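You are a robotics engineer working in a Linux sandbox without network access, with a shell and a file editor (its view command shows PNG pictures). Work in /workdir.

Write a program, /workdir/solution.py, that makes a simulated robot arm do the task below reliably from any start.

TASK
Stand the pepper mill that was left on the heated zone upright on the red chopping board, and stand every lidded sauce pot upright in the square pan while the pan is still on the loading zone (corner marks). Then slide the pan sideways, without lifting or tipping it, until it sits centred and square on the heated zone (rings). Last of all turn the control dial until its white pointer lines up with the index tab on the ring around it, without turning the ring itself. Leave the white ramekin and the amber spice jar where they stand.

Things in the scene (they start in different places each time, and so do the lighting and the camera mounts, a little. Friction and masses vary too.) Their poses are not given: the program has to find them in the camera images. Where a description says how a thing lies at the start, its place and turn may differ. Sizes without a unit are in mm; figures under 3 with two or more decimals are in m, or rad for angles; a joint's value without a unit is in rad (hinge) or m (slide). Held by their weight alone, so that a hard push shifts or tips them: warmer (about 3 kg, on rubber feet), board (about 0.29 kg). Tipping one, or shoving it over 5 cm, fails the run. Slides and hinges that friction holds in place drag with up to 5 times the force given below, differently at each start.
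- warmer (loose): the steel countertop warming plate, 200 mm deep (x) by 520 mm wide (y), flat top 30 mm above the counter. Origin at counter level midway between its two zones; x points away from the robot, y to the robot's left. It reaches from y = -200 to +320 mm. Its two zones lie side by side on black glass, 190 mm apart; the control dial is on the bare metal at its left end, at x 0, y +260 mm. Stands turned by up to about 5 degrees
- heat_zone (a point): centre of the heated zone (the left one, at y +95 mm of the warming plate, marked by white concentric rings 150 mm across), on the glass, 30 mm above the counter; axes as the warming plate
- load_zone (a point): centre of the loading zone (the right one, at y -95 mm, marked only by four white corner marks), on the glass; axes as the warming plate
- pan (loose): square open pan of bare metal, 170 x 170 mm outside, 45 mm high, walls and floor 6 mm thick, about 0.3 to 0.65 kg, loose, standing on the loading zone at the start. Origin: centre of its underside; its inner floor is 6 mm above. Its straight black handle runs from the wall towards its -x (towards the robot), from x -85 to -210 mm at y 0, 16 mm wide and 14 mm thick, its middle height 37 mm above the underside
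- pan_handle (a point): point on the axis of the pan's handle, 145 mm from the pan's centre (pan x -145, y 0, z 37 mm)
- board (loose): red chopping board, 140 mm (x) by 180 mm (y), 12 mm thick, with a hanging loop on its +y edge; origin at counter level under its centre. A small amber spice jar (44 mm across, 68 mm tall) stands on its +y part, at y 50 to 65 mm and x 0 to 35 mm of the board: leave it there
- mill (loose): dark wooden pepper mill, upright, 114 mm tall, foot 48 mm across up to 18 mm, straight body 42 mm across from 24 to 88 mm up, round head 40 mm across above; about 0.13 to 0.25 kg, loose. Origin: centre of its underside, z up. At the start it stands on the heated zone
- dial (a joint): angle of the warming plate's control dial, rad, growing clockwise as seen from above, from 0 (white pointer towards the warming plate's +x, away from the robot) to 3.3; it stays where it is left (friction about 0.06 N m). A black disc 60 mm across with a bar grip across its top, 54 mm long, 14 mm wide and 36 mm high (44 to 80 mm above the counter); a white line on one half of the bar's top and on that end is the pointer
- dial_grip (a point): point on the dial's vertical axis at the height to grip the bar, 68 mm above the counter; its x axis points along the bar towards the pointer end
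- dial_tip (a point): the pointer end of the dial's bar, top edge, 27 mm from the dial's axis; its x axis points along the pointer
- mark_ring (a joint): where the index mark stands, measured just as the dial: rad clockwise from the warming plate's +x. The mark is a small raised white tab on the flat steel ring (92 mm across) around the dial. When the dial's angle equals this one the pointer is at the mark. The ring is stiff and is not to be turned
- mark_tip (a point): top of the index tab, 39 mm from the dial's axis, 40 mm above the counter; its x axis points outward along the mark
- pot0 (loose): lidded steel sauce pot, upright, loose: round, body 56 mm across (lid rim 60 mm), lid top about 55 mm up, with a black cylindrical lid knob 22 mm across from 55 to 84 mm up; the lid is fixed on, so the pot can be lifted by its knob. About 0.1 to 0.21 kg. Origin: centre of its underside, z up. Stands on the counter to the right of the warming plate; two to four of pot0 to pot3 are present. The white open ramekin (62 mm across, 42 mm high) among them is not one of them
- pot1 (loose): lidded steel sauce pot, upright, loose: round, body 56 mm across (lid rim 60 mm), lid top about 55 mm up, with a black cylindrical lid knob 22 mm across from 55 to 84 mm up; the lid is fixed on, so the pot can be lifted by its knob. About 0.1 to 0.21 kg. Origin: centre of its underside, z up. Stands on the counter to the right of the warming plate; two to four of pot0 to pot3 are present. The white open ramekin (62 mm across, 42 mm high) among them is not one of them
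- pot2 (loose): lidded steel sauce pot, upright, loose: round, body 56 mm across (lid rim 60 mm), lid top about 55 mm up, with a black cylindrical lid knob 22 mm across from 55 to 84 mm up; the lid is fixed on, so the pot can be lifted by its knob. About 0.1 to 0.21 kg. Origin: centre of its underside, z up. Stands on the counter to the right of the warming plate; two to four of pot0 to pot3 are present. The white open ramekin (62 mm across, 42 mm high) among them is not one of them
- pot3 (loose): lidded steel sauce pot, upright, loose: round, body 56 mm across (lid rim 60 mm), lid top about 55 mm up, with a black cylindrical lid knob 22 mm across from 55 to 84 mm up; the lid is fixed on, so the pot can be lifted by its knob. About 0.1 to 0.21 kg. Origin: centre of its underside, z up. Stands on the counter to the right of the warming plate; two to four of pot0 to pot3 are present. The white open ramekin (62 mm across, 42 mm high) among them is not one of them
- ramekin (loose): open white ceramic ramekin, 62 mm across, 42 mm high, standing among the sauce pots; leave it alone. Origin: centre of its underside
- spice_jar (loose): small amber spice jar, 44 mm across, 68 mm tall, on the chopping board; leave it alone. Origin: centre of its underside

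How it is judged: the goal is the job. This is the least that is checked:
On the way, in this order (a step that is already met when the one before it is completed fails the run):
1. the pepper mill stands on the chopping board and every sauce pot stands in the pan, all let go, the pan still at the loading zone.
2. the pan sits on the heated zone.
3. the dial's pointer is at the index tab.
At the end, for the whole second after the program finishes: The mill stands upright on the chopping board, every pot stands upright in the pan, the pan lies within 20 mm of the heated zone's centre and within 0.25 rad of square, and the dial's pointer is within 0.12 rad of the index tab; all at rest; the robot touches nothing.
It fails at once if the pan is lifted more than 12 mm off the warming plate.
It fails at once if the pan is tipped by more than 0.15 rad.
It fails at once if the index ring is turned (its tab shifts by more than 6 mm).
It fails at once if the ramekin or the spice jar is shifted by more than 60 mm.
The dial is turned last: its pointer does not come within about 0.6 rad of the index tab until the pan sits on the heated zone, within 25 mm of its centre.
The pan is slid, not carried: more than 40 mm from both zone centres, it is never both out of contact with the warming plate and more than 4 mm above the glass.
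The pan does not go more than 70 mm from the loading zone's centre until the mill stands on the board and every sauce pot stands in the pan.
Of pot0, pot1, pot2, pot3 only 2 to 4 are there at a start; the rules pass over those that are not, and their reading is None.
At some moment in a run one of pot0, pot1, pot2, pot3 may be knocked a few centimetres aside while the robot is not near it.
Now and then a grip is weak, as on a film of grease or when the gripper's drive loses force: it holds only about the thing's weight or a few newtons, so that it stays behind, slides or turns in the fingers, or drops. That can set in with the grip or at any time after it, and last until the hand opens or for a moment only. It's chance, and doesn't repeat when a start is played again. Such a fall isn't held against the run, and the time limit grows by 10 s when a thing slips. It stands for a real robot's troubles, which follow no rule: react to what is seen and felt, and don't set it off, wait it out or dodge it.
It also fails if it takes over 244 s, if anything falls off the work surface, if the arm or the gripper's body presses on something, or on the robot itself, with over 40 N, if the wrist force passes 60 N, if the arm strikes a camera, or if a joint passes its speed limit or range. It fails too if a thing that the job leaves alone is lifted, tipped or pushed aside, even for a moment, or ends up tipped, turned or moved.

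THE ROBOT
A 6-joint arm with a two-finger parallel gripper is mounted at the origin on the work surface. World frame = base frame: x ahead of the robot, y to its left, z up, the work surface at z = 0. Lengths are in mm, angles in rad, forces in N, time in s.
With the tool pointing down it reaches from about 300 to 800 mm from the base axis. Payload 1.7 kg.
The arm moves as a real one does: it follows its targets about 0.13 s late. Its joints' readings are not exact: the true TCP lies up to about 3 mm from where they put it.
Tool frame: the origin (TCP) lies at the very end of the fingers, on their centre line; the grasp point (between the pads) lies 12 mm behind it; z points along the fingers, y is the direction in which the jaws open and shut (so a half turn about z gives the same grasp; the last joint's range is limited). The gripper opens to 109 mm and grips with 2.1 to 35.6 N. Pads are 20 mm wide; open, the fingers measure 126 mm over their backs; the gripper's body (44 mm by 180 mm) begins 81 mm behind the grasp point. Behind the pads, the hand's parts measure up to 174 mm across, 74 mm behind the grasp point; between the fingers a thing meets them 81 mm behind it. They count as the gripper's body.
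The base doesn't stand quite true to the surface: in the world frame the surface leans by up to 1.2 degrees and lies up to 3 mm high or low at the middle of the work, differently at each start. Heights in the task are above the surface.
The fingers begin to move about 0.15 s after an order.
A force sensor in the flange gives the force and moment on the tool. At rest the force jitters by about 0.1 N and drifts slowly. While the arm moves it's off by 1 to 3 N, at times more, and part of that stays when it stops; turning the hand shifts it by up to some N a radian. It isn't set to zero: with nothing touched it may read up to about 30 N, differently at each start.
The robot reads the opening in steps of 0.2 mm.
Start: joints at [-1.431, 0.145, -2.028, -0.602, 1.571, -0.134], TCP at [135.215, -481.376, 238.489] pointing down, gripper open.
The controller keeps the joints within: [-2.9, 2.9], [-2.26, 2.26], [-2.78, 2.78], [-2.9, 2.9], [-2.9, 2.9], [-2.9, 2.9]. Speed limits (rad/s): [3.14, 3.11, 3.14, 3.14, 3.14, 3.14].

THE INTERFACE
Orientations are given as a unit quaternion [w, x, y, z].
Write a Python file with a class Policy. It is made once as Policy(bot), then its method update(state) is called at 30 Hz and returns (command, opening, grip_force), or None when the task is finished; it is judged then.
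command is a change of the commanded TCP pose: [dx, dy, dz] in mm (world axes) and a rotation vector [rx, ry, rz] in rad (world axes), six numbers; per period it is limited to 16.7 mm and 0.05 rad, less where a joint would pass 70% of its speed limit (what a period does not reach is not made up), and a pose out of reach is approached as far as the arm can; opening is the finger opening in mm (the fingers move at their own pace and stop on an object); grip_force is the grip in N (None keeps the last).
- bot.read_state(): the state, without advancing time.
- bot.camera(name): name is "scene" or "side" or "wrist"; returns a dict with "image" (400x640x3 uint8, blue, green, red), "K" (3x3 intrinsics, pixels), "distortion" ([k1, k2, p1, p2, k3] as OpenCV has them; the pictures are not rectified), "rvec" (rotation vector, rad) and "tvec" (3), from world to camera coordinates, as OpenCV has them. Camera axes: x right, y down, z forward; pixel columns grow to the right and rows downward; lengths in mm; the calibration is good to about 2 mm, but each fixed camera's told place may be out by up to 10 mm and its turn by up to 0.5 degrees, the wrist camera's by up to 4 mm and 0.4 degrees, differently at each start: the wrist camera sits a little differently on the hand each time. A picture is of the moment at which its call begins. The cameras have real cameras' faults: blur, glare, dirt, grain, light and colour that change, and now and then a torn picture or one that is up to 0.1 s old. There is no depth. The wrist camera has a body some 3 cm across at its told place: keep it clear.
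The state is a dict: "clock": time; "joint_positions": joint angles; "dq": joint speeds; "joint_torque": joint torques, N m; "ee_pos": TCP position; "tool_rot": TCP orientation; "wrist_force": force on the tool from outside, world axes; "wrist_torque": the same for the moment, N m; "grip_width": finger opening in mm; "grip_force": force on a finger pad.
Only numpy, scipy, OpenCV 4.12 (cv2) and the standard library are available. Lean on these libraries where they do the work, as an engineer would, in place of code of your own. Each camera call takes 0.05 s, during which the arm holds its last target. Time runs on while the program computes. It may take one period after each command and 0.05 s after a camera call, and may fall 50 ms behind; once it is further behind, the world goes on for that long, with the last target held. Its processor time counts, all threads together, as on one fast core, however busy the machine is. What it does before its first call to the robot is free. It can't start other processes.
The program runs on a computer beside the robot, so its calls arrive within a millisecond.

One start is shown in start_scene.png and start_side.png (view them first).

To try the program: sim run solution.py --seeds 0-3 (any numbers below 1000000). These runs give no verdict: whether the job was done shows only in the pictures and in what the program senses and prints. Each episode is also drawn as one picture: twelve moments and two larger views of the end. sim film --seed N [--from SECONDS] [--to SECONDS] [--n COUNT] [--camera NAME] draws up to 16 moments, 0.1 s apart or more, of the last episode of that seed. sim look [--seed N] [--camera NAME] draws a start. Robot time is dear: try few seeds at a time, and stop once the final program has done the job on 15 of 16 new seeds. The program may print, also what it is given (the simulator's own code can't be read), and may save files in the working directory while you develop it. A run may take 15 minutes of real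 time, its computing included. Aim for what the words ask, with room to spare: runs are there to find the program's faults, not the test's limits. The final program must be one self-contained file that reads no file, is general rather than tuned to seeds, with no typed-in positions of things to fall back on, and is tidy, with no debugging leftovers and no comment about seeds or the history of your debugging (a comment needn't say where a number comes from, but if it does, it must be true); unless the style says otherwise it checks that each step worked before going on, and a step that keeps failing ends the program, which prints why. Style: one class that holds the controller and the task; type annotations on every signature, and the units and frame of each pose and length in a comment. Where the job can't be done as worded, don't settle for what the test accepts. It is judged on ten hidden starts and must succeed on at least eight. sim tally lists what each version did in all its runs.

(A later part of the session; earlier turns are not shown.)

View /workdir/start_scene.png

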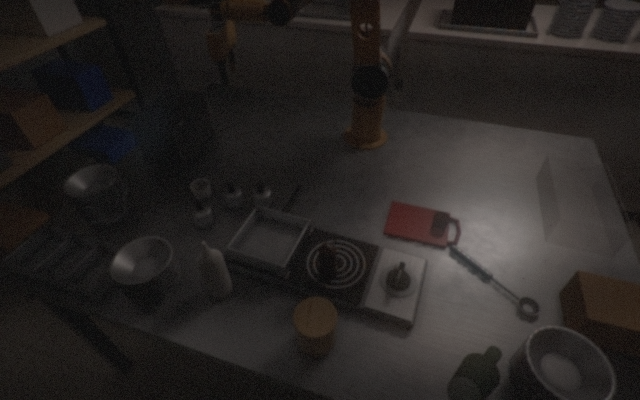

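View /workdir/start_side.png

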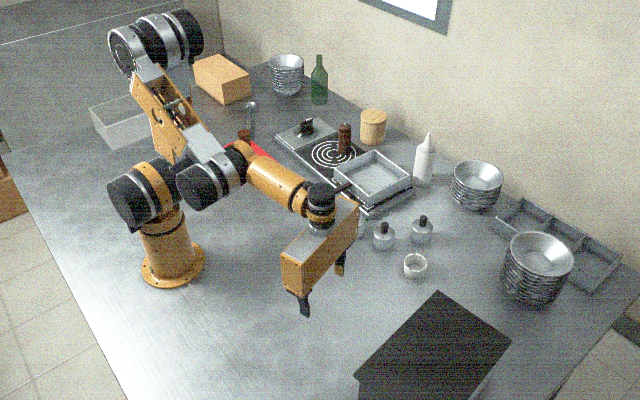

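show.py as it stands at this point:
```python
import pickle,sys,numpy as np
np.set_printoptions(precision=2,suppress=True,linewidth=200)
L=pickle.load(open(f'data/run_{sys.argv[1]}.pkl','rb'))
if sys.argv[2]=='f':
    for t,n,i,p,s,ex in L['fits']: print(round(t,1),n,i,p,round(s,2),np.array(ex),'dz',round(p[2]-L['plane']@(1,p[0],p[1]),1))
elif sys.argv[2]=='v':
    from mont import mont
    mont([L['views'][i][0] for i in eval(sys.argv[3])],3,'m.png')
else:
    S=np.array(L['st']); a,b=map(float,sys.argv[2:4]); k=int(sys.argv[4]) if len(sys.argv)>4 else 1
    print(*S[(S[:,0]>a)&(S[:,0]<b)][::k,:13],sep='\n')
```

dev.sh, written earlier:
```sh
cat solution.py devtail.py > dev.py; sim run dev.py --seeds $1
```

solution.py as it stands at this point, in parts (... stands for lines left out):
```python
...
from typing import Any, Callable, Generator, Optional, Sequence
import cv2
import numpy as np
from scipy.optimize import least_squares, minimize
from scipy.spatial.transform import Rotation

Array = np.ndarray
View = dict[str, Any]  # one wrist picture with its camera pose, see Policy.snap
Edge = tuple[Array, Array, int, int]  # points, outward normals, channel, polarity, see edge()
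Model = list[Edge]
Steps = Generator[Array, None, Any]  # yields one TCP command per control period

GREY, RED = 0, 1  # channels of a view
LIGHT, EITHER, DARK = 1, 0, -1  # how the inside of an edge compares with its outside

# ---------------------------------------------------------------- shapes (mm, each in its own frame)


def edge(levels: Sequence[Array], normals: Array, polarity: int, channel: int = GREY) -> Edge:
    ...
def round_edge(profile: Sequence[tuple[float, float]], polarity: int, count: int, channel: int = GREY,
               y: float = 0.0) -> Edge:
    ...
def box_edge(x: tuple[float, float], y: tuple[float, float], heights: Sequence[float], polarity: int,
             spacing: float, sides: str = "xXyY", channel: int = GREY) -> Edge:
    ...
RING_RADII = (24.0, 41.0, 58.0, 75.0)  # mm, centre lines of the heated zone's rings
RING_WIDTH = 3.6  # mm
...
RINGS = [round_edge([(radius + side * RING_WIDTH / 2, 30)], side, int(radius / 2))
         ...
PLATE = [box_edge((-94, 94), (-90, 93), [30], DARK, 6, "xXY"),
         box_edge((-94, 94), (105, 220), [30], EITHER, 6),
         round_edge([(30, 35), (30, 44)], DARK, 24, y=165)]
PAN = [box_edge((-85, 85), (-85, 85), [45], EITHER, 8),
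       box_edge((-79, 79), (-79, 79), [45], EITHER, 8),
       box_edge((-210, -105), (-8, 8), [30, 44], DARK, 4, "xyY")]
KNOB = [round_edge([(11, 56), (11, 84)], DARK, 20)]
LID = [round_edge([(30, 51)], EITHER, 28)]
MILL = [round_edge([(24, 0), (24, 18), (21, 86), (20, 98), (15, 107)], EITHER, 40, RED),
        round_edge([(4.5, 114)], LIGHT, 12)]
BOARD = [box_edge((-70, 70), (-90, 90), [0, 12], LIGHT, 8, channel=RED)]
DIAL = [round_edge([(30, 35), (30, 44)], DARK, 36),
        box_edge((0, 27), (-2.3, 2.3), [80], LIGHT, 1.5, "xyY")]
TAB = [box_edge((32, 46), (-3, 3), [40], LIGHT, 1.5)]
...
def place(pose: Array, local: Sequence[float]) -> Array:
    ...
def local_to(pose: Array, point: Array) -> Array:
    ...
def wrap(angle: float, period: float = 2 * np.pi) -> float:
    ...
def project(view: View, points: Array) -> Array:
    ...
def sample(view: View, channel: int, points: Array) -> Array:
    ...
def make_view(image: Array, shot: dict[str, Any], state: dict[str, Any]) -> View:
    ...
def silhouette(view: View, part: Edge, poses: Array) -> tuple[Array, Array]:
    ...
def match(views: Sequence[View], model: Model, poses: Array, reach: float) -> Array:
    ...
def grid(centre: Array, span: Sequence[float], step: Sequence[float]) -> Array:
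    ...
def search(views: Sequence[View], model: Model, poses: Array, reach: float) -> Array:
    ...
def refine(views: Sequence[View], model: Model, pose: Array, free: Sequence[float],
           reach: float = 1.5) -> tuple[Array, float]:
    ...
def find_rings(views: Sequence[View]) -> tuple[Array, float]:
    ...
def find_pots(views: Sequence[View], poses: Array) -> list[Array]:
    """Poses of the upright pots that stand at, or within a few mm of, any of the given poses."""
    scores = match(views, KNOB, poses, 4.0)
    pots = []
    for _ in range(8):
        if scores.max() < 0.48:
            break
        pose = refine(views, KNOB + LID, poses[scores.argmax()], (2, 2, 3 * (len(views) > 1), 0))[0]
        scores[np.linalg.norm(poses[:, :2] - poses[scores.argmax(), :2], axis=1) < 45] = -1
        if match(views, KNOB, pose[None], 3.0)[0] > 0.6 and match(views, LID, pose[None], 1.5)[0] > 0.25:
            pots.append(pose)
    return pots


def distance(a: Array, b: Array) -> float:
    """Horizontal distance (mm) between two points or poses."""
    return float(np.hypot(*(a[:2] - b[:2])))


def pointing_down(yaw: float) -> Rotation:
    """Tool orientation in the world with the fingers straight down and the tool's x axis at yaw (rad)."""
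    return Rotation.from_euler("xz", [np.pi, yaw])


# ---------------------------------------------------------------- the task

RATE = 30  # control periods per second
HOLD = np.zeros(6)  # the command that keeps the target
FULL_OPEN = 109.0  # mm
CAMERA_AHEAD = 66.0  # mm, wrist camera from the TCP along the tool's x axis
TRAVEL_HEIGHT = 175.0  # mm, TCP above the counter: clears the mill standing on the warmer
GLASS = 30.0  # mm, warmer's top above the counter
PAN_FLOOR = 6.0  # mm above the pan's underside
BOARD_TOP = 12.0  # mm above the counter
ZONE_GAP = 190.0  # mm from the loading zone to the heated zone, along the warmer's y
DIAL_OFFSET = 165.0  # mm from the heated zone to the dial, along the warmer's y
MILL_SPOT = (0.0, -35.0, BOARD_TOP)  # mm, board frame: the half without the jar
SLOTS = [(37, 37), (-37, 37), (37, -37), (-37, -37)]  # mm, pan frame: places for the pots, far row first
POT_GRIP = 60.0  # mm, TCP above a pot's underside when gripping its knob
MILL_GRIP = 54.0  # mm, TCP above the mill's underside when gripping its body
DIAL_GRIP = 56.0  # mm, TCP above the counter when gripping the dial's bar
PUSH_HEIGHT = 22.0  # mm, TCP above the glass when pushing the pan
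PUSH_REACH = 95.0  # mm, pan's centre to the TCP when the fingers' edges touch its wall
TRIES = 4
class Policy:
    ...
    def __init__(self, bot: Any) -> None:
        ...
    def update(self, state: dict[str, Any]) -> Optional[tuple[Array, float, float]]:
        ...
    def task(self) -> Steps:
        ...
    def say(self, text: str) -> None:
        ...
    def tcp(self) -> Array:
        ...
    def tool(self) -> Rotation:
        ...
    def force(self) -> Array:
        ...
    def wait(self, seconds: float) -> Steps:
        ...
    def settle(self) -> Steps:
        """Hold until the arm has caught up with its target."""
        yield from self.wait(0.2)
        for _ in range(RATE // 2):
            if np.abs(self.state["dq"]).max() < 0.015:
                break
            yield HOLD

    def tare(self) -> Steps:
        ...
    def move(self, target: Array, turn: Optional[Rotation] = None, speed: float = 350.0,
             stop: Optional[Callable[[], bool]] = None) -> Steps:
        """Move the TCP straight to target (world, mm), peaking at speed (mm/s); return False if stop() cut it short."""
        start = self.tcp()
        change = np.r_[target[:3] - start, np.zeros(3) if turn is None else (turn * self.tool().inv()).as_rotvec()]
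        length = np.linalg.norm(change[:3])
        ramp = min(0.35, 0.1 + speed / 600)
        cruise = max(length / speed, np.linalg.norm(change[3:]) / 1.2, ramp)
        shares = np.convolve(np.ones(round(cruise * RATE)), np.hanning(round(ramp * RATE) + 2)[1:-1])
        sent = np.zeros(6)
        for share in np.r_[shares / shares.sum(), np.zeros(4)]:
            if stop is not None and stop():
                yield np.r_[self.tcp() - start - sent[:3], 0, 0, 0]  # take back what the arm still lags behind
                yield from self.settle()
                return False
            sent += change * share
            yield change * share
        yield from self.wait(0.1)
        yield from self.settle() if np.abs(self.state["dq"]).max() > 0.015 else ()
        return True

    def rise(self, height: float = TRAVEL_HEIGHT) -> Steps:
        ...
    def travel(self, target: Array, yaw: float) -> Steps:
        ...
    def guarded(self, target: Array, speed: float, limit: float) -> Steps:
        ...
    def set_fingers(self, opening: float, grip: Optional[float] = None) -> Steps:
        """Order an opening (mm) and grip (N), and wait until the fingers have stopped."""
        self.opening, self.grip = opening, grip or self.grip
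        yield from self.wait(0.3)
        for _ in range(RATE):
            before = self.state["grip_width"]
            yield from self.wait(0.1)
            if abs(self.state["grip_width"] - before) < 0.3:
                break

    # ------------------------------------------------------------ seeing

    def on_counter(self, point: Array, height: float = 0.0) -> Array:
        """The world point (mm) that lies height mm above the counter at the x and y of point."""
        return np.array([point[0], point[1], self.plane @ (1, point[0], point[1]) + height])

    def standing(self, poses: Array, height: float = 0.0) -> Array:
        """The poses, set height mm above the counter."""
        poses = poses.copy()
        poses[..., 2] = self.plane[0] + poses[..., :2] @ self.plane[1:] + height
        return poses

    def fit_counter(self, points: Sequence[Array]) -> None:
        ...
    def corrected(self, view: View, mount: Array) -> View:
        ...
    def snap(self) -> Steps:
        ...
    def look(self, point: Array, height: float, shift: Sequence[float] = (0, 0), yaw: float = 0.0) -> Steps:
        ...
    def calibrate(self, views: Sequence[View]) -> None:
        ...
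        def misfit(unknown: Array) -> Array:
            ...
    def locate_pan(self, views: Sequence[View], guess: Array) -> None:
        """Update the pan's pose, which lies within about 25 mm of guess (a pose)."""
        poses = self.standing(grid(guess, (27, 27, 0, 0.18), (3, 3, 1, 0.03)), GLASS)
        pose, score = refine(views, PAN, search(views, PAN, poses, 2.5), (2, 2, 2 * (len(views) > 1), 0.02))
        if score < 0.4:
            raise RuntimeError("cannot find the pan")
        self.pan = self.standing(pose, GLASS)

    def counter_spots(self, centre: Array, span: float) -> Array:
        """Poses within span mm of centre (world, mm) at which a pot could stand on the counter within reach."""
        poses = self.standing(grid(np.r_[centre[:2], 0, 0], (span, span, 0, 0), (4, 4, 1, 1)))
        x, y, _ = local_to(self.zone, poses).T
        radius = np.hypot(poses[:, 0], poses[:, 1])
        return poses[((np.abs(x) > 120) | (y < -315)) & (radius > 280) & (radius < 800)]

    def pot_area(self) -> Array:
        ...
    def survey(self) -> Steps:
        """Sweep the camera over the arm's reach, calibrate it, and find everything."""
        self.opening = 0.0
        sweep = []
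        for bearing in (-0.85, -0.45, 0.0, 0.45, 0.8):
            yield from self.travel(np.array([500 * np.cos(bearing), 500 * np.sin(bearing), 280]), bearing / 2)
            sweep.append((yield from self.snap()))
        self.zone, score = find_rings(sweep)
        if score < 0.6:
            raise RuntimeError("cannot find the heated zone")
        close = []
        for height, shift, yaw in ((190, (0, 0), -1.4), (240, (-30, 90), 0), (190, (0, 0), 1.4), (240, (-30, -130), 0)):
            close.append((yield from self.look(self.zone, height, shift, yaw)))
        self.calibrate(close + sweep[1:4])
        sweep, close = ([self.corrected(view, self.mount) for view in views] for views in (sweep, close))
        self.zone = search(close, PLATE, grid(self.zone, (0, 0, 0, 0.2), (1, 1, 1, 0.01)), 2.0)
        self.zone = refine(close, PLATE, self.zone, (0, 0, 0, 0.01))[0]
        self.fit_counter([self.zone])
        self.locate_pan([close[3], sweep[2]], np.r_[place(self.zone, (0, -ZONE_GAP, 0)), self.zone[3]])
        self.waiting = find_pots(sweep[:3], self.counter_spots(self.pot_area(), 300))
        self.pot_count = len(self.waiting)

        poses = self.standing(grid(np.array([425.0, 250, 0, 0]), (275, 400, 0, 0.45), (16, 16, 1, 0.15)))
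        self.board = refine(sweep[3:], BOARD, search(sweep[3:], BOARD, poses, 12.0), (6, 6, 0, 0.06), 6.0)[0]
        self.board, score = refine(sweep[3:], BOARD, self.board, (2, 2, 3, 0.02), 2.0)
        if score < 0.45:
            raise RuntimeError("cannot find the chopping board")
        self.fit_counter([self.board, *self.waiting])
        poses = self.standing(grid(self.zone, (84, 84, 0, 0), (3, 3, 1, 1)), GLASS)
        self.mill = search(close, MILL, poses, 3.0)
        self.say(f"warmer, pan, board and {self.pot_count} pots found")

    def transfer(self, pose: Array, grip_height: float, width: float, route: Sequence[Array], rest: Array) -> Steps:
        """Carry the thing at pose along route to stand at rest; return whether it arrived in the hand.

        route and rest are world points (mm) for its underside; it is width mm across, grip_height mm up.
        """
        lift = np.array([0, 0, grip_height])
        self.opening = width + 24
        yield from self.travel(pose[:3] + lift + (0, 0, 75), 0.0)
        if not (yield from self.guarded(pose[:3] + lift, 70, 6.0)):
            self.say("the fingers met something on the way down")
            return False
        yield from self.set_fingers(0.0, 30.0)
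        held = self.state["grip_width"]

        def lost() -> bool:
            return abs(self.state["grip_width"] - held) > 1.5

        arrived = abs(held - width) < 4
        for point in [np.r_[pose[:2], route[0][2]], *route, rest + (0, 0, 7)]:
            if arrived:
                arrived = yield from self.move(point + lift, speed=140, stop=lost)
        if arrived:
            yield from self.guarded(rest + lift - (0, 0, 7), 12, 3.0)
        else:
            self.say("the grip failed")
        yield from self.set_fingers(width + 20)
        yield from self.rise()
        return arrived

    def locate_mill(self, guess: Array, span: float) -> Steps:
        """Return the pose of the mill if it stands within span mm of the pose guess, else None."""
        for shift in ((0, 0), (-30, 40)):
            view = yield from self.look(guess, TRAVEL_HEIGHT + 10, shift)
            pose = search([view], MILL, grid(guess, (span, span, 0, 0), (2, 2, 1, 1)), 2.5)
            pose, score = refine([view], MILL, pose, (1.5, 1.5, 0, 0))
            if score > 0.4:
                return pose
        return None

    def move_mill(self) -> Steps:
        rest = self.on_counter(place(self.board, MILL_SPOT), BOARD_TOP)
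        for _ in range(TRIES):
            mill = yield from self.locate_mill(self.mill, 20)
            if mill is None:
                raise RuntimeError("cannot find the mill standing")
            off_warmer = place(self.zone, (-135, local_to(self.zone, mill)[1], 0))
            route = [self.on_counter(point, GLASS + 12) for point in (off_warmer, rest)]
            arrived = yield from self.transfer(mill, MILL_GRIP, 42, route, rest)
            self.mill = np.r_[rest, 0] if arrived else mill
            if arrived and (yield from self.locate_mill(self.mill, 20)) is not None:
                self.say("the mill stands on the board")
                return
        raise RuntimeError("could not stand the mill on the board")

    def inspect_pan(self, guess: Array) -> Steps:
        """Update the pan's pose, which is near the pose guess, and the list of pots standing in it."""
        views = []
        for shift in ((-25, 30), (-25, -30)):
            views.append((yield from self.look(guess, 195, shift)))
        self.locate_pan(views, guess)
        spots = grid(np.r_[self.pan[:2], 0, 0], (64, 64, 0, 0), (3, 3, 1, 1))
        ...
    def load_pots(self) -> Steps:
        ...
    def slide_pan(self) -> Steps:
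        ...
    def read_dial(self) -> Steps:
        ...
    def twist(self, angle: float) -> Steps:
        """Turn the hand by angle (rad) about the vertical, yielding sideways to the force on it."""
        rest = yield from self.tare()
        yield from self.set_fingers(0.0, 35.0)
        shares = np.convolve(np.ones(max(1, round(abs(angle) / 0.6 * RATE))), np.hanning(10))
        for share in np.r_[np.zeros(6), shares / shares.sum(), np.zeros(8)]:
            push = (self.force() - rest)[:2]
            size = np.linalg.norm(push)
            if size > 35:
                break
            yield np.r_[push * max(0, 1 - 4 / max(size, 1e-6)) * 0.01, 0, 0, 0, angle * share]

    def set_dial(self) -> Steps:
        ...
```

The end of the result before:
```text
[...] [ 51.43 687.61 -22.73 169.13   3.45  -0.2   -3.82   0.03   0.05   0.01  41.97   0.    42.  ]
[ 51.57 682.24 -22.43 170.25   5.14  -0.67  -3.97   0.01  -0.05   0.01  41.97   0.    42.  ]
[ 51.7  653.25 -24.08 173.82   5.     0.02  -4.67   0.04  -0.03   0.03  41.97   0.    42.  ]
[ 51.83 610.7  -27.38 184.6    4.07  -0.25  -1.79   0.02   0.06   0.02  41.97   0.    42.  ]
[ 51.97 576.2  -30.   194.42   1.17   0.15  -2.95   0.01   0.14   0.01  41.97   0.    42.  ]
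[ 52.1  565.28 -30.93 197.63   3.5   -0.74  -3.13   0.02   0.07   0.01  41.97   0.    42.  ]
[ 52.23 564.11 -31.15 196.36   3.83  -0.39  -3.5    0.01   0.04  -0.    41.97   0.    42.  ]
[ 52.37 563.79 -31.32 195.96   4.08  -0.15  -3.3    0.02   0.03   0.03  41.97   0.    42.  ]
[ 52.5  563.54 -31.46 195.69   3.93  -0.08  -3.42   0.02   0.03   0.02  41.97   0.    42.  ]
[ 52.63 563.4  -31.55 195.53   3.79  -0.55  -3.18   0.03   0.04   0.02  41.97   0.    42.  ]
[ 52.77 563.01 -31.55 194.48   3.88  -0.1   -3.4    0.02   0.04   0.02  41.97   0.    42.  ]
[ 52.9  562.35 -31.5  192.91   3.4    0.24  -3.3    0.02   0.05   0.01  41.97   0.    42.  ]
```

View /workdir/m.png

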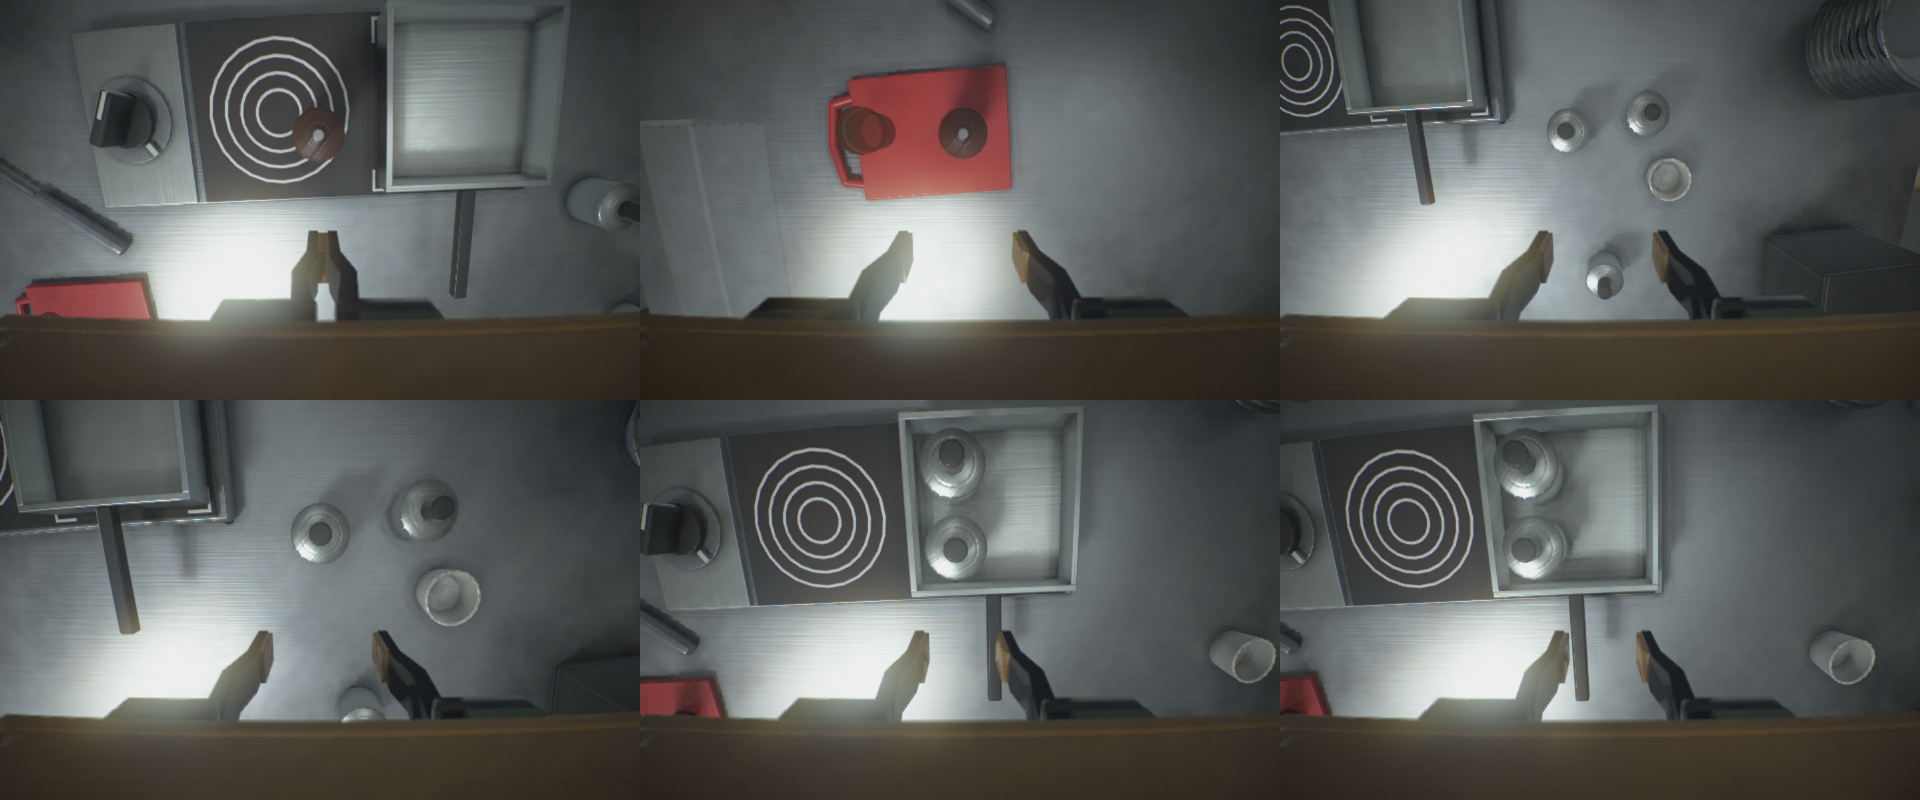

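```bash
cd /workdir; cat > ed.py <<'E'
import re
def load(): return open('solution.py').read()
def rep(s,a,b):
    assert s.count(a)==1,(s.count(a),a); return s.replace(a,b)
def meth(s,name,new,ind='    '):
    m=re.search(r'^'+ind+r'def '+name+r'\(.*?(?=^'+ind+r'def |^'+ind+r'# ---|^[^\s]|\Z)',s,re.S|re.M) if ind else re.search(r'^def '+name+r'\(.*?(?=^def |^# ---|^class |\Z)',s,re.S|re.M)
    assert m,name
    tail=m.group(0)[len(m.group(0).rstrip('\n')):]
    return s[:m.start()]+(new.strip('\n')+tail if new else '')+s[m.end():]
def save(s): open('solution.py','w').write(s)
E
python3 - <<'E'
from ed import *
s=load()
s=rep(s,"""        if match(views, KNOB, pose[None], 3.0)[0] > 0.6 and match(views, LID, pose[None], 1.5)[0] > 0.25:
""","""        knob, lid = match(views, KNOB, pose[None], 3.0)[0], match(views, LID, pose[None], 1.5)[0]
        if knob > 0.53 and knob + lid > 0.97:
""")
s=meth(s,'move','''
    def move(self, path: Array, turn: Optional[Rotation] = None, speed: float = 350.0,
             stop: Optional[Callable[[], bool]] = None) -> Steps:
        """Move the TCP straight through one or more points (world, mm) at up to speed (mm/s).

        The tool comes to the orientation turn on the first leg. Returns False if stop() cut the move short.
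        """
        start = self.tcp()
        legs = np.pad(np.diff(np.atleast_2d(path)[:, :3], axis=0, prepend=[start]), ((0, 0), (0, 3)))
        if turn is not None:
            legs[0, 3:] = (turn * self.tool().inv()).as_rotvec()
        ramp = min(0.35, 0.1 + speed / 600)
        commands = []
        for leg in legs:
            cruise = max(np.linalg.norm(leg[:3]) / speed, np.linalg.norm(leg[3:]) / 1.2, 0.15)
            commands += [leg * share for share in profile(cruise, ramp)]
        sent = start.copy()
        for command in commands + 4 * [HOLD]:
            if stop is not None and stop():
                yield np.r_[self.tcp() - sent, 0, 0, 0]  # take back what the arm still lags behind
                yield from self.wait(0.2)
                yield from self.settle()
                return False
            sent += command[:3]
            yield command
        yield from self.settle()
        return True
''')
s=rep(s,"""        yield from self.wait(0.2)
        for _ in range(RATE // 2):""","""        yield from self.wait(0.1)
        for _ in range(RATE // 2):""")
s=rep(s,"def pointing_down",'''def profile(cruise: float, ramp: float) -> Array:
    """Share of a move to make in each period: cruise s worth of constant speed, eased in and out over ramp s."""
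    shares = np.convolve(np.ones(max(1, round(cruise * RATE))), np.hanning(round(ramp * RATE) + 2)[1:-1])
    return shares / shares.sum()


def pointing_down''')
s=rep(s,"RATE = 30  # control periods per second\n","")
s=rep(s,"GREY, RED =","RATE = 30  # control periods per second\nGREY, RED =")
s=meth(s,'rise','''
    def rise(self) -> Steps:
        """Go straight up to the travel height, gently, as the arm strays sideways when it is hurried."""
        above = self.on_counter(self.tcp(), TRAVEL_HEIGHT)
        if above[2] > self.tcp()[2] + 8:
            yield from self.move(above, speed=140)
''')
s=meth(s,'counter_spots','''
    def spots(self, centre: Array, span: float, step: float) -> Array:
        """Poses step mm apart, within span mm of centre (world, mm), each resting on whatever surface is there."""
        poses = grid(np.r_[centre[:2], 0, 0], (span, span, 0, 0), (step, step, 1, 1))
        x, y, _ = local_to(self.zone, poses).T
        height = np.where((np.abs(x) < 100) & (y > -295) & (y < 225), GLASS, 0.0)
        height[(np.abs(local_to(self.pan, poses)[:, :2]) < 85).all(1)] = GLASS + PAN_FLOOR
        height[(np.abs(local_to(self.board, poses)[:, :2]) < (70, 90)).all(1)] = BOARD_TOP
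        return self.standing(poses, height)

    def in_pan(self, pose: Array) -> bool:
        return bool(np.abs(local_to(self.pan, pose)[:2]).max() < 70)

    def pots_outside(self, views: Sequence[View], centre: Array, span: float) -> list[Array]:
        """Poses of the pots that stand outside the pan, in reach and within span mm of centre (world, mm)."""
        poses = self.spots(centre, span, 4)
        radius = np.hypot(poses[:, 0], poses[:, 1])
        return [pot for pot in find_pots(views, poses[(radius > 270) & (radius < 800)]) if not self.in_pan(pot)]
''')
s=rep(s,"def standing(self, poses: Array, height: float = 0.0)","def standing(self, poses: Array, height: float | Array = 0.0)")
s=rep(s,"find_pots(sweep[:3], self.counter_spots(self.pot_area(), 300))","self.pots_outside(sweep[:3], self.pot_area(), 280)")
s=meth(s,'transfer','''
    def transfer(self, pose: Array, grip_height: float, width: float, route: Sequence[Array], rest: Array) -> Steps:
        """Carry the thing at pose along route to stand at rest; return where it was last held (world, mm).

        route and rest are world points (mm) for its underside; it is width mm across, grip_height mm up.
        """
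        lift = np.array([0, 0, grip_height])
        self.opening = width + 24
        yield from self.travel(pose[:3] + lift + (0, 0, 75), 0.0)
        if not (yield from self.guarded(pose[:3] + lift, 70, 6.0)):
            self.say("the fingers met something on the way down")
            yield from self.rise()
            return pose[:3]
        yield from self.set_fingers(0.0, 30.0)
        held = self.state["grip_width"]
        path = np.array([np.r_[pose[:2], route[0][2]], *route, rest + (0, 0, 6)]) + lift
        if abs(held - width) < 4 and (yield from self.move(path, speed=160, stop=lambda: abs(self.state["grip_width"] - held) > 1.5)):
            yield from self.guarded(rest + lift - (0, 0, 7), 12, 3.0)
        else:
            self.say("the grip failed")
        last = self.tcp() - lift
        yield from self.set_fingers(width + 22)
        yield from self.rise()
        return last
''')
s=meth(s,'locate_mill','''
    def locate_mill(self, near: Array) -> Steps:
        """Return the pose of the mill if it stands near that point (world, mm), else None."""
        for shift in ((0, 0), (-30, 40)):
            view = yield from self.look(near, TRAVEL_HEIGHT + 10, shift)
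            pose = search([view], MILL, self.spots(near, 60, 2), 2.5)
            pose, score = refine([view], MILL, pose, (1.5, 1.5, 0, 0))
            if score > 0.42:
                return pose
        return None
''')
s=meth(s,'move_mill','''
    def move_mill(self) -> Steps:
        rest = self.on_counter(place(self.board, MILL_SPOT), BOARD_TOP)
        last = self.mill
        for _ in range(TRIES + 1):
            mill = yield from self.locate_mill(last)
            if mill is None:
                raise RuntimeError("cannot find the mill standing")
            if distance(mill, rest) < 20:
                self.say("the mill stands on the board")
                return
            x, y, _ = local_to(self.zone, mill)
            past_dial = [place(self.zone, (-135, y, 0))] if x > -135 and y < DIAL_OFFSET else []
            route = [self.on_counter(point, GLASS + 12) for point in (*past_dial, rest)]
            last = yield from self.transfer(mill, MILL_GRIP, 42, route, rest)
        raise RuntimeError("could not stand the mill on the board")
''')
s=meth(s,'load_pots','''
    def next_pot(self) -> Steps:
        """Return the pose, seen from straight above, of a pot that stands outside the pan, or None."""
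        for rescan in (False, True):
            if rescan:
                views = []
                for shift in ((80, 60), (30, -70), (-90, -40), (-70, 110)):
                    views.append((yield from self.look(self.pot_area(), 260, shift)))
                self.waiting = self.pots_outside(views, self.pot_area(), 320)
                self.pot_count = min(4, max(self.pot_count, len(self.waiting) + len(self.loaded)))
            self.waiting.sort(key=lambda pot: distance(pot, self.pan))
            while self.waiting:
                guess = self.waiting.pop(0)
                for _ in range(2):
                    view = yield from self.look(guess, TRAVEL_HEIGHT)
                    near = [pot for pot in self.pots_outside([view], guess, 90)
                            if all(distance(pot, other) > 15 for other in self.waiting)]
                    if not near:
                        break
                    pot = min(near, key=lambda pot: distance(pot, guess))
                    if distance(pot, guess) < 15:
                        return pot
                    self.say("a pot is not where it was")
                    guess = pot
        return None

    def load_pots(self) -> Steps:
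        for _ in range(12):
            if len(self.loaded) >= self.pot_count:
                self.say(f"{len(self.loaded)} pots stand in the pan")
                return
            slots = [self.on_counter(place(self.pan, (*slot, 0)), GLASS + PAN_FLOOR) for slot in SLOTS]
            free = [slot for slot in slots if all(distance(slot, pot) > 65 for pot in self.loaded)]
            if len(free) < self.pot_count - len(self.loaded):
                self.say("making room in the pan")
                pot = max(self.loaded, key=lambda pot: min(distance(slot, pot) for slot in slots))
                rest = min(slots, key=lambda slot: distance(slot, pot))
                route = [rest + (0, 0, 8)]
            else:
                pot = yield from self.next_pot()
                if pot is None:
                    raise RuntimeError("a pot is missing")
                rest = free[0]
                x, y, _ = local_to(self.pan, rest)
                in_the_way = any(abs(px - x) < 65 and py < y for px, py, _ in (local_to(self.pan, p) for p in self.loaded))
                over_pan = local_to(self.pan, pot)[1] > -110
                height = 140 if in_the_way or over_pan else 98
                route = [self.on_counter(point, height) for point in (place(self.pan, (x, -125, 0)), rest)]
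            last = yield from self.transfer(pot, POT_GRIP, 22, route, rest)
            if not self.in_pan(last):
                self.waiting.append(last)
            if distance(last, self.pan) < 200:
                yield from self.inspect_pan(self.pan)
        raise RuntimeError("could not load all the pots")
''')
s=rep(s,"""        shares = np.convolve(np.ones(max(1, round(abs(angle) / 0.6 * RATE))), np.hanning(10))
        for share in np.r_[np.zeros(6), shares / shares.sum(), np.zeros(8)]:""","""        for share in np.r_[np.zeros(6), profile(abs(angle) / 0.6, 0.3), np.zeros(8)]:""")
save(s)
E
time bash dev.sh 1-2
```

```text
seed 1: ran (125.11 s, 1.76 s of it while the program computed)
  peaks (forces smoothed over 0.04 s; joint_speed as a share of its limit): {'wrist_N': 14.12, 'joint_speed': 0.45}
  printed:
      16.4 s  warmer, pan, board and 3 pots found
      30.6 s  the mill stands on the board
      66.1 s  a pot is not where it was
      82.3 s  3 pots stand in the pan
      97.9 s  the pan sits on the heated zone
     123.8 s  the pointer is at the tab
     123.8 s  done
    mount [ 0.46 -3.41 -0.54  0.85  1.73 -2.35] plane [ 2.64 -9.13 -0.18] pan [-0.55  0.04 29.63] 0.006
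    log 642 130
seed 2: ran (138.72 s, 2.02 s of it while the program computed)
  peaks (forces smoothed over 0.04 s; joint_speed as a share of its limit): {'wrist_N': 10.3, 'joint_speed': 0.46}
  printed:
      15.8 s  warmer, pan, board and 4 pots found
      30.6 s  the mill stands on the board
      80.8 s  a pot is not where it was
      95.7 s  4 pots stand in the pan
     111.2 s  the pan sits on the heated zone
     137.4 s  the pointer is at the tab
     137.4 s  done
    mount [-2.68 -3.93 -0.54  2.37 -1.08 -8.13] plane [-7.63  9.1  14.17] pan [-0.31  0.83 28.82] 0.009
    log 531 2
seed 1 drawn, picture: /workdir/pics/film_10_1.png
seed 2 drawn, picture: /workdir/pics/film_10_2.png
2 run

real	1m29.540s
user	0m0.017s
sys	0m0.013s
```

View /workdir/pics/film_10_2.png

```bash
cd /workdir; python3 show.py 531_2 f | tail -32; python3 show.py 642_130 86 122 10
```

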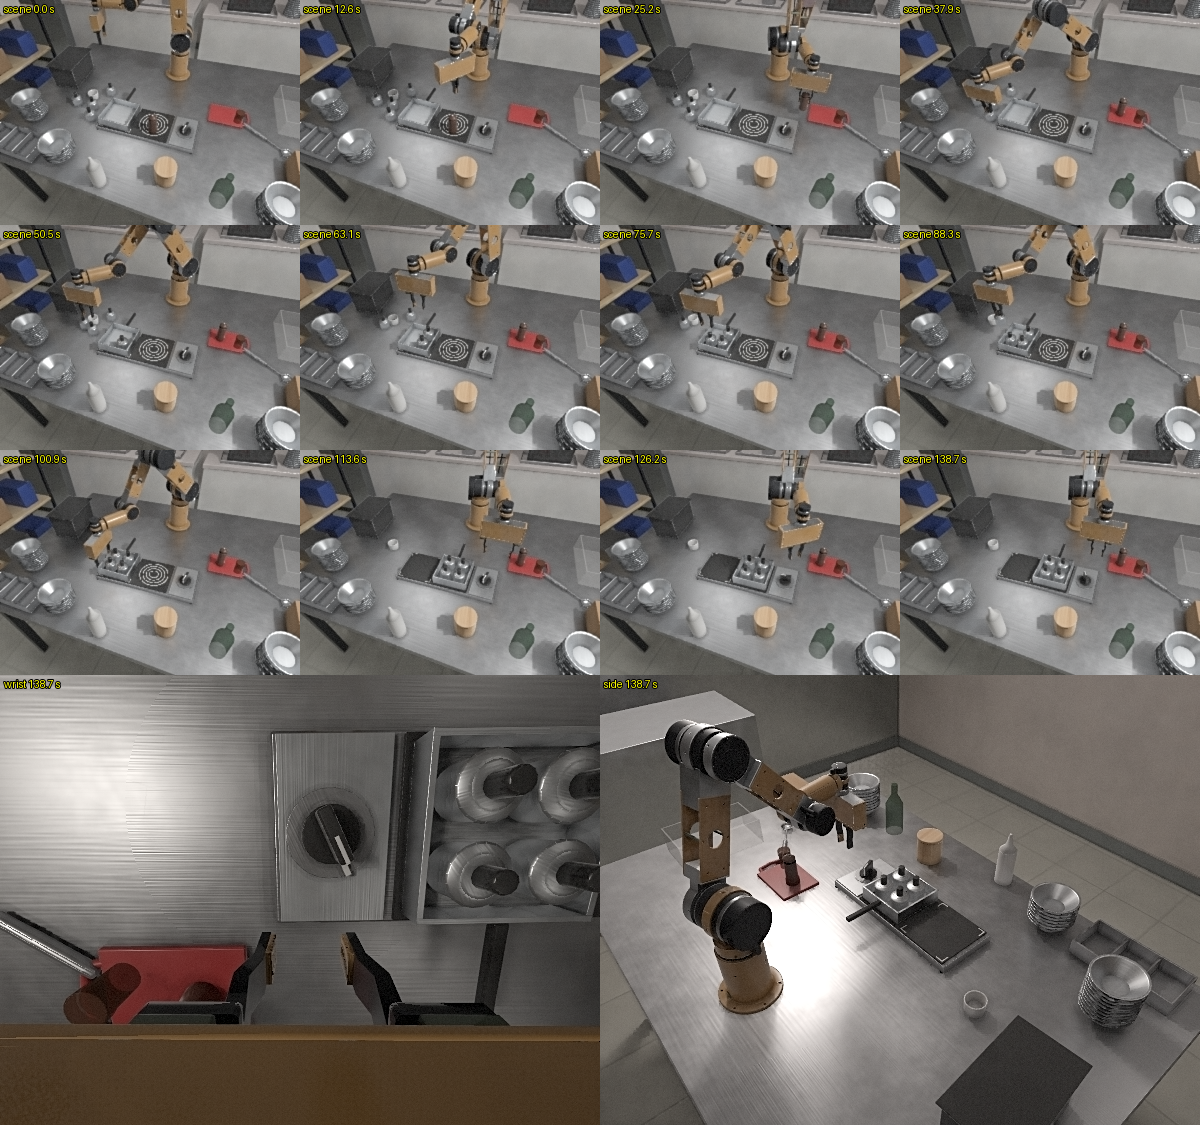

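```text
47.4 PAN [12, 13] [ 536.23 -189.96   26.1    -0.01] 0.71 [] dz 31.6
47.4 POT [12, 13] [ 575.57 -154.1    28.16    0.  ] 0.57 [0.7  0.53] dz 32.7
48.9 POT [14] [ 497.56 -388.54   -8.64    0.  ] 0.57 [0.79 0.44] dz -0.0
48.9 POT [14] [ 465.17 -466.49  -10.06    0.  ] 0.55 [0.6  0.53] dz -0.0
63.2 PAN [15, 16] [ 536.1  -189.87   26.23   -0.01] 0.7 [] dz 31.7
63.2 POT [15, 16] [ 500.44 -153.88   28.55    0.  ] 0.6 [0.75 0.55] dz 33.8
63.2 POT [15, 16] [ 575.43 -153.93   27.8     0.  ] 0.58 [0.69 0.54] dz 32.4
64.9 POT [17] [ 348.04 -347.66   -9.4     0.  ] 0.59 [0.78 0.49] dz -0.0
64.9 POT [17] [ 410.59 -415.81   -9.79    0.  ] 0.37 [0.46 0.37] dz 0.0
78.9 PAN [18, 19] [ 536.21 -189.92   26.16   -0.01] 0.71 [] dz 31.6
78.9 POT [18, 19] [ 500.38 -154.08   28.94    0.  ] 0.6 [0.75 0.55] dz 34.2
78.9 POT [18, 19] [ 575.17 -154.09   28.33    0.  ] 0.57 [0.71 0.53] dz 32.9
78.9 POT [18, 19] [ 572.54 -223.3    28.76    0.  ] 0.56 [0.72 0.5 ] dz 34.3
80.8 POT [20] [ 465.24 -466.1    -9.99    0.  ] 0.53 [0.75 0.44] dz 0.0
81.8 POT [21] [ 465.51 -466.54  -10.01    0.  ] 0.59 [0.79 0.48] dz 0.0
81.8 POT [21] [ 412.59 -436.27  -10.12    0.  ] 0.4 [0.35 0.52] dz -0.1
95.7 PAN [22, 23] [ 536.15 -189.91   26.24   -0.01] 0.7 [] dz 31.7
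95.7 POT [22, 23] [ 500.29 -153.7    27.76    0.  ] 0.61 [0.75 0.56] dz 33.0
95.7 POT [22, 23] [ 574.99 -154.2    29.7     0.  ] 0.57 [0.7  0.53] dz 34.3
95.7 POT [22, 23] [ 572.88 -223.89   27.47    0.  ] 0.57 [0.71 0.51] dz 33.1
95.7 POT [22, 23] [ 500.61 -227.49   28.24    0.  ] 0.58 [0.72 0.51] dz 34.5
111.2 PAN [24, 25] [531.04   2.94  28.06   0.03] 0.68 [] dz 30.8
111.2 POT [24, 25] [493.25  36.93  31.09   0.  ] 0.58 [0.75 0.53] dz 33.7
111.2 POT [24, 25] [569.2  -29.57  28.54   0.  ] 0.58 [0.71 0.54] dz 31.4
111.2 POT [24, 25] [496.62 -36.33  28.46   0.  ] 0.59 [0.7  0.56] dz 32.1
111.2 POT [24, 25] [568.88  42.11  27.69   0.  ] 0.56 [0.67 0.56] dz 29.6
113.8 DIAL [26, 27] [527.6  166.96   0.31  -0.23] 0.71 [] dz 0.8
113.8 TAB [26, 27] [527.6  166.96   0.31  -2.69] 0.81 [] dz 0.8
125.4 DIAL [28, 29] [527.47 166.62   1.27  -1.45] 0.72 [] dz 1.7
125.4 TAB [28, 29] [527.47 166.62   1.27  -2.69] 0.83 [] dz 1.7
137.4 DIAL [30, 31] [527.33 166.21   0.1   -2.68] 0.72 [] dz 0.6
137.4 TAB [30, 31] [527.33 166.21   0.1   -2.71] 0.76 [] dz 0.6
[  86.03  657.87 -167.86   88.6    -5.2     3.13   -3.03   -0.03    0.04    0.11  108.7     0.    109.  ]
[  86.37  657.98 -167.57   72.17   -5.62    3.16   -2.78   -0.01    0.03    0.11  108.7     0.    109.  ]
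[  86.7   657.98 -167.34   55.6    -5.42    3.89   -3.32   -0.02    0.05    0.1   108.7     0.    109.  ]
[  87.03  657.76 -167.19   48.49   -5.53    3.37   -3.06   -0.04    0.04    0.1   108.7     0.    109.  ]
[  87.37  657.39 -163.89   47.48   -5.88    3.49   -3.26   -0.04    0.04    0.11  108.7     0.    109.  ]
[  87.7   657.18 -157.34   47.78   -5.91    3.16   -3.32   -0.02    0.03    0.11  108.7     0.    109.  ]
[  88.03  657.16 -154.39   48.74   -6.28    2.15   -4.69   -0.3     0.07    0.16  108.7     0.66  109.  ]
[  88.37  656.88 -147.84   48.99   -5.14    1.37   -5.31   -0.36    0.01    0.11  108.7     0.8   109.  ]
[  88.7   656.09 -132.54   49.11   -5.13    2.31   -5.21   -0.36    0.03    0.11  108.7     0.78  109.  ]
[  89.03  655.17 -117.71   49.09   -5.89    1.75   -5.14   -0.36    0.04    0.11  108.7     0.78  109.  ]
[  89.37  654.26 -102.76   49.09   -5.11    2.43   -4.7    -0.33    0.04    0.11  108.7     0.77  109.  ]
[ 89.7  653.39 -87.82  49.13  -5.75   1.57  -5.12  -0.34   0.04   0.11 108.7    0.78 109.  ]
[ 90.03 652.49 -72.86  49.15  -5.14   1.73  -4.7   -0.35   0.02   0.11 108.7    0.78 109.  ]
[ 90.37 651.57 -57.91  49.12  -4.52   1.74  -5.15  -0.36   0.05   0.1  108.7    0.79 109.  ]
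[ 90.7  650.67 -42.95  49.14  -5.52   1.9   -4.96  -0.35   0.05   0.1  108.7    0.8  109.  ]
[ 91.03 649.76 -27.98  49.12  -5.86   2.06  -5.05  -0.37   0.06   0.11 108.7    0.81 109.  ]
[ 91.37 648.85 -13.03  49.11  -4.81   1.38  -4.82  -0.35   0.06   0.1  108.7    0.81 109.  ]
[ 91.7  647.94   1.94  49.12  -5.59   1.65  -4.71  -0.35   0.05   0.11 108.7    0.81 109.  ]
[ 92.03 647.04  16.89  49.12  -5.34   1.64  -4.42  -0.35   0.06   0.12 108.7    0.81 109.  ]
[ 92.37 646.13  31.81  49.11  -5.18   1.45  -5.25  -0.33   0.07   0.1  108.7    0.77 109.  ]
[ 92.7  645.89  35.85  49.13  -5.73   1.77  -4.81  -0.3    0.04   0.18 108.7    0.67 109.  ]
[ 93.03 646.34  27.04  49.16  -5.08   3.55  -3.03  -0.03   0.05   0.11 108.7    0.   109.  ]
[ 93.37 646.38  24.03  49.31  -5.42   3.82  -3.93  -0.03   0.04   0.1  108.7    0.   109.  ]
[ 93.7  645.09  23.78  76.35  -5.88   3.62  -3.36  -0.05   0.05   0.11 108.7    0.   109.  ]
[ 94.03 645.07  23.73 123.97  -5.89   2.13  -3.1   -0.05   0.03   0.09 108.7    0.   109.  ]
[ 94.37 645.76  23.69 167.79  -5.84   2.93  -3.1   -0.04   0.04   0.09 108.7    0.   109.  ]
[ 94.7  646.09  23.66 172.34  -5.7    3.88  -3.46  -0.04   0.04   0.11 108.7    0.   109.  ]
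[ 95.03 637.21  33.66 171.76  -4.06   4.05  -3.57  -0.03   0.05   0.09 108.7    0.   109.  ]
[ 95.37 614.18  68.15 177.8   -1.69   3.2   -3.6   -0.01   0.04   0.06 108.7    0.   109.  ]
[ 95.7  590.71 102.52 182.98   0.63   2.46  -4.09  -0.01   0.05   0.03 108.7    0.   109.  ]
[ 96.03 567.25 136.83 188.19   4.34   1.12  -4.19   0.02   0.04   0.02 108.7    0.   109.  ]
[ 96.37 553.05 158.09 191.85   3.21  -0.07  -3.63   0.05   0.04   0.02 108.7    0.   109.  ]
[ 96.7  551.91 159.91 191.87   3.66  -0.45  -3.47   0.02   0.04   0.01 108.7    0.   109.  ]
[ 97.18 550.64 145.78 191.77   4.23   1.83  -3.83   0.09   0.03   0.   108.7    0.   109.  ]
[ 97.52 551.16 101.87 193.12   3.46   0.25  -3.31   0.01   0.03   0.01 108.7    0.   109.  ]
[ 98.22 551.16 101.23 192.99   3.7   -0.04  -3.33   0.02   0.04   0.01 108.7    0.   109.  ]
[ 98.55 547.57 166.39 184.83   4.56  -0.31  -3.36   0.01   0.03   0.02 108.7    0.   109.  ]
[ 98.88 544.88 266.31 173.53   2.94   0.46  -4.     0.11   0.03   0.   108.7    0.   109.  ]
[ 99.22 545.11 273.5  173.17   3.73  -0.41  -3.57   0.02   0.04   0.02 108.7    0.   109.  ]
[ 99.7  550.78 284.73 173.56   2.6   -1.47  -4.96  -0.05   0.07  -0.01 108.7    0.   109.  ]
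[100.03 568.51 320.73 170.25   4.04  -0.26  -3.12   0.01   0.03   0.02 108.7    0.   109.  ]
[100.52 569.09 320.99 171.02   3.15  -0.61  -3.75   0.02   0.05   0.02 108.7    0.    40.  ]
[100.85 607.85 308.7  177.18   4.17  -2.09  -5.01   0.04   0.03   0.01  65.88   0.    40.  ]
[101.18 635.32 296.64 174.9    3.54  -2.85  -3.08   0.02   0.02   0.    40.08   0.    40.  ]
[101.52 636.6  295.93 169.55   5.02  -3.41  -2.72   0.04   0.02   0.    40.08   0.    40.  ]
[101.85 636.31 294.46 111.16   4.39  -3.14  -2.64   0.03   0.02   0.01  40.08   0.    40.  ]
[102.18 636.57 294.16  95.92   4.33  -2.94  -3.02   0.03   0.     0.02  40.08   0.    40.  ]
[102.52 636.52 294.15  95.71   4.25  -3.12  -3.12   0.03   0.03   0.01  40.08   0.    40.  ]
[102.85 635.99 294.12  79.44   4.3   -3.09  -3.49   0.01   0.01   0.01  40.08   0.    40.  ]
[103.18 636.11 294.18  63.05   3.64  -2.97  -3.29   0.03   0.02   0.01  40.08   0.    40.  ]
[103.52 635.75 294.27  52.61   4.24  -2.9   -3.27   0.02   0.02   0.01  40.08   0.    40.  ]
[103.85 635.37 295.28  52.67   4.    -3.08  -3.63   0.04   0.03   0.01  40.08   0.     0.  ]
[104.18 635.34 295.25  52.66   1.54  -5.68  -1.75  -0.48   0.53   0.17  13.93  34.84   0.  ]
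[104.52 635.34 295.26  52.67   1.72  -5.66  -1.88  -0.49   0.52   0.17  13.93  34.84   0.  ]
[104.85 635.34 295.22  52.64  -0.31  -6.96  -1.35  -0.7    0.78   0.23  13.93  34.88   0.  ]
[105.18 635.29 295.17  52.61  -0.68  -9.16   2.68  -0.96   1.01   0.24  13.93  34.9    0.  ]
[105.52 635.24 295.12  52.57  -2.79 -11.73   5.36  -1.18   1.34   0.24  13.93  34.94   0.  ]
[105.85 635.07 295.08  52.59   0.01 -11.19   4.76  -1.09   0.78   0.26  13.93  34.96   0.  ]
[106.18 634.91 295.02  52.62   2.38 -12.4    2.34  -0.94   0.14   0.26  13.93  34.97   0.  ]
[106.52 634.7  294.97  52.67   8.25 -11.47  -2.97  -0.66  -1.27   0.23  13.93  34.93   0.  ]
[106.85 634.7  295.05  52.69   6.51  -8.92  -2.66  -0.09  -1.12   0.05  14.45   2.78  40.  ]
[107.18 634.01 294.45  52.7    0.67  -8.44  -2.8    0.    -0.01   0.02  39.9    0.    40.  ]
[107.52 634.5  293.19  55.24   0.94  -8.69  -4.77   0.02  -0.02   0.03  40.08   0.    40.  ]
[107.85 633.15 292.59  95.02   0.02  -8.86  -3.43   0.02  -0.04   0.05  40.08   0.    40.  ]
[108.18 633.18 292.59 142.56   0.62  -9.32  -4.1    0.01  -0.02   0.03  40.08   0.    40.  ]
[108.52 634.28 292.98 172.3    0.46  -8.53  -3.84   0.01  -0.02   0.02  40.08   0.    40.  ]
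[108.85 634.29 292.92 172.47   1.15  -8.78  -3.88   0.03  -0.     0.03  40.08   0.    40.  ]
[109.18 616.26 286.48 170.62   2.58  -7.52  -3.77   0.02  -0.01   0.02  40.08   0.    40.  ]
[109.52 591.71 281.33 171.05   4.1   -5.45  -3.87   0.03   0.     0.02  40.08   0.    40.  ]
[109.85 566.91 276.6  171.27   4.86  -2.08  -3.27   0.04   0.02   0.02  40.08   0.    40.  ]
[110.18 547.61 273.   171.95   3.98  -0.62  -2.9    0.01   0.06   0.03  40.08   0.    40.  ]
[110.52 545.43 274.75 171.77   4.05  -0.19  -3.36   0.03   0.02   0.02  40.08   0.    40.  ]
[111.   551.06 285.36 176.38   4.06  -0.58  -3.25  -0.06   0.08   0.    40.08   0.    40.  ]
[111.33 568.79 320.28 173.45   3.74  -0.78  -4.09   0.01   0.04   0.01  40.08   0.    40.  ]
[111.82 569.36 320.53 172.68   3.36  -0.57  -3.6    0.02   0.05   0.01  40.08   0.    40.  ]
[112.15 571.95 320.88 172.73   3.1    1.05  -3.36   0.02   0.06   0.01  40.08   0.    40.  ]
[112.48 586.56 315.47 172.29   1.71   3.54  -3.21   0.01   0.04   0.03  40.08   0.    40.  ]
[112.82 601.8  309.78 172.07  -0.24   4.42  -3.48  -0.01   0.06   0.06  40.08   0.    40.  ]
[113.15 617.05 304.08 171.84  -4.03   4.82  -4.68  -0.02   0.04   0.08  40.08   0.    40.  ]
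[113.48 631.51 298.64 171.5   -6.19   3.66  -4.39  -0.04   0.03   0.12  40.08   0.    40.  ]
[113.82 634.45 296.68 171.36  -6.34   3.19  -3.71  -0.03   0.03   0.11  40.08   0.    40.  ]
[114.15 636.89 296.29 165.18  -6.99   3.47  -1.72  -0.03   0.03   0.11  40.08   0.    40.  ]
[114.48 635.1  294.8  104.05  -6.38   3.18  -3.97  -0.04   0.04   0.1   40.08   0.    40.  ]
[114.82 635.63 294.88  97.81  -6.65   3.05  -3.45  -0.04   0.04   0.11  40.08   0.    40.  ]
[115.15 636.37 295.13  97.35  -6.34   3.55  -3.07  -0.04   0.03   0.11  40.08   0.    40.  ]
[115.48 635.26 294.75  78.02  -6.22   3.9   -2.92  -0.02   0.02   0.1   40.08   0.    40.  ]
[115.82 635.3  294.76  61.52  -5.82   3.15  -2.65  -0.03   0.05   0.11  40.08   0.    40.  ]
[116.15 635.07 294.68  52.7   -6.19   3.43  -3.    -0.01   0.03   0.11  40.08   0.    40.  ]
[116.48 634.72 295.48  52.7   -6.18   3.42  -3.32  -0.03   0.03   0.11  39.39   0.     0.  ]
[116.82 634.75 295.6   52.76  -2.59   4.04  -5.61   0.09  -0.43  -0.02  13.93  34.95   0.  ]
[117.15 634.75 295.6   52.77  -2.83   4.08  -5.65   0.06  -0.41   0.06  13.76  34.94   0.  ]
[117.48 634.76 295.6   52.77  -1.44   4.82  -6.31   0.04  -0.51   0.33  13.76  34.96   0.  ]
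[117.82 634.77 295.58  52.77   1.58   4.99  -6.75   0.02  -0.69   0.29  13.76  34.95   0.  ]
[118.15 634.78 295.57  52.76   3.74   4.66  -7.17   0.02  -0.84   0.29  13.76  34.94   0.  ]
[118.48 634.84 295.55  52.8    4.53   3.62  -8.51  -0.19  -0.62   0.27  13.76  34.93   0.  ]
[118.82 634.99 295.58  52.75  -1.94  -0.53  -4.37  -0.78   0.75   0.27  13.76  34.93   0.  ]
[119.15 635.11 295.61  52.71  -5.98  -2.2   -0.8   -1.24   1.79   0.27  13.76  34.92   0.  ]
[119.48 635.59 295.93  53.26   0.81   3.5   -3.31   0.01   0.03   0.06  17.2    0.    40.  ]
[119.82 636.81 296.38  53.6    0.21   3.01  -3.58  -0.01   0.05   0.05  39.9    0.    40.  ]
[120.15 634.8  295.66  52.78   1.23   3.36  -4.96  -0.     0.05   0.04  40.08   0.    40.  ]
[120.48 637.14 296.48 101.14   0.54   3.48  -3.88  -0.01   0.05   0.04  40.08   0.    40.  ]
[120.82 636.87 296.38 148.15   0.95   2.99  -3.2    0.     0.05   0.03  40.08   0.    40.  ]
[121.15 636.71 296.34 172.13   1.17   3.5   -3.55  -0.     0.06   0.06  40.08   0.    40.  ]
[121.48 634.09 295.39 171.01   2.11   3.26  -3.81   0.02   0.     0.06  40.08   0.    40.  ]
[121.82 590.44 281.8  171.31   2.04   2.45  -3.79   0.02   0.04   0.02  40.08   0.    40.  ]
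```

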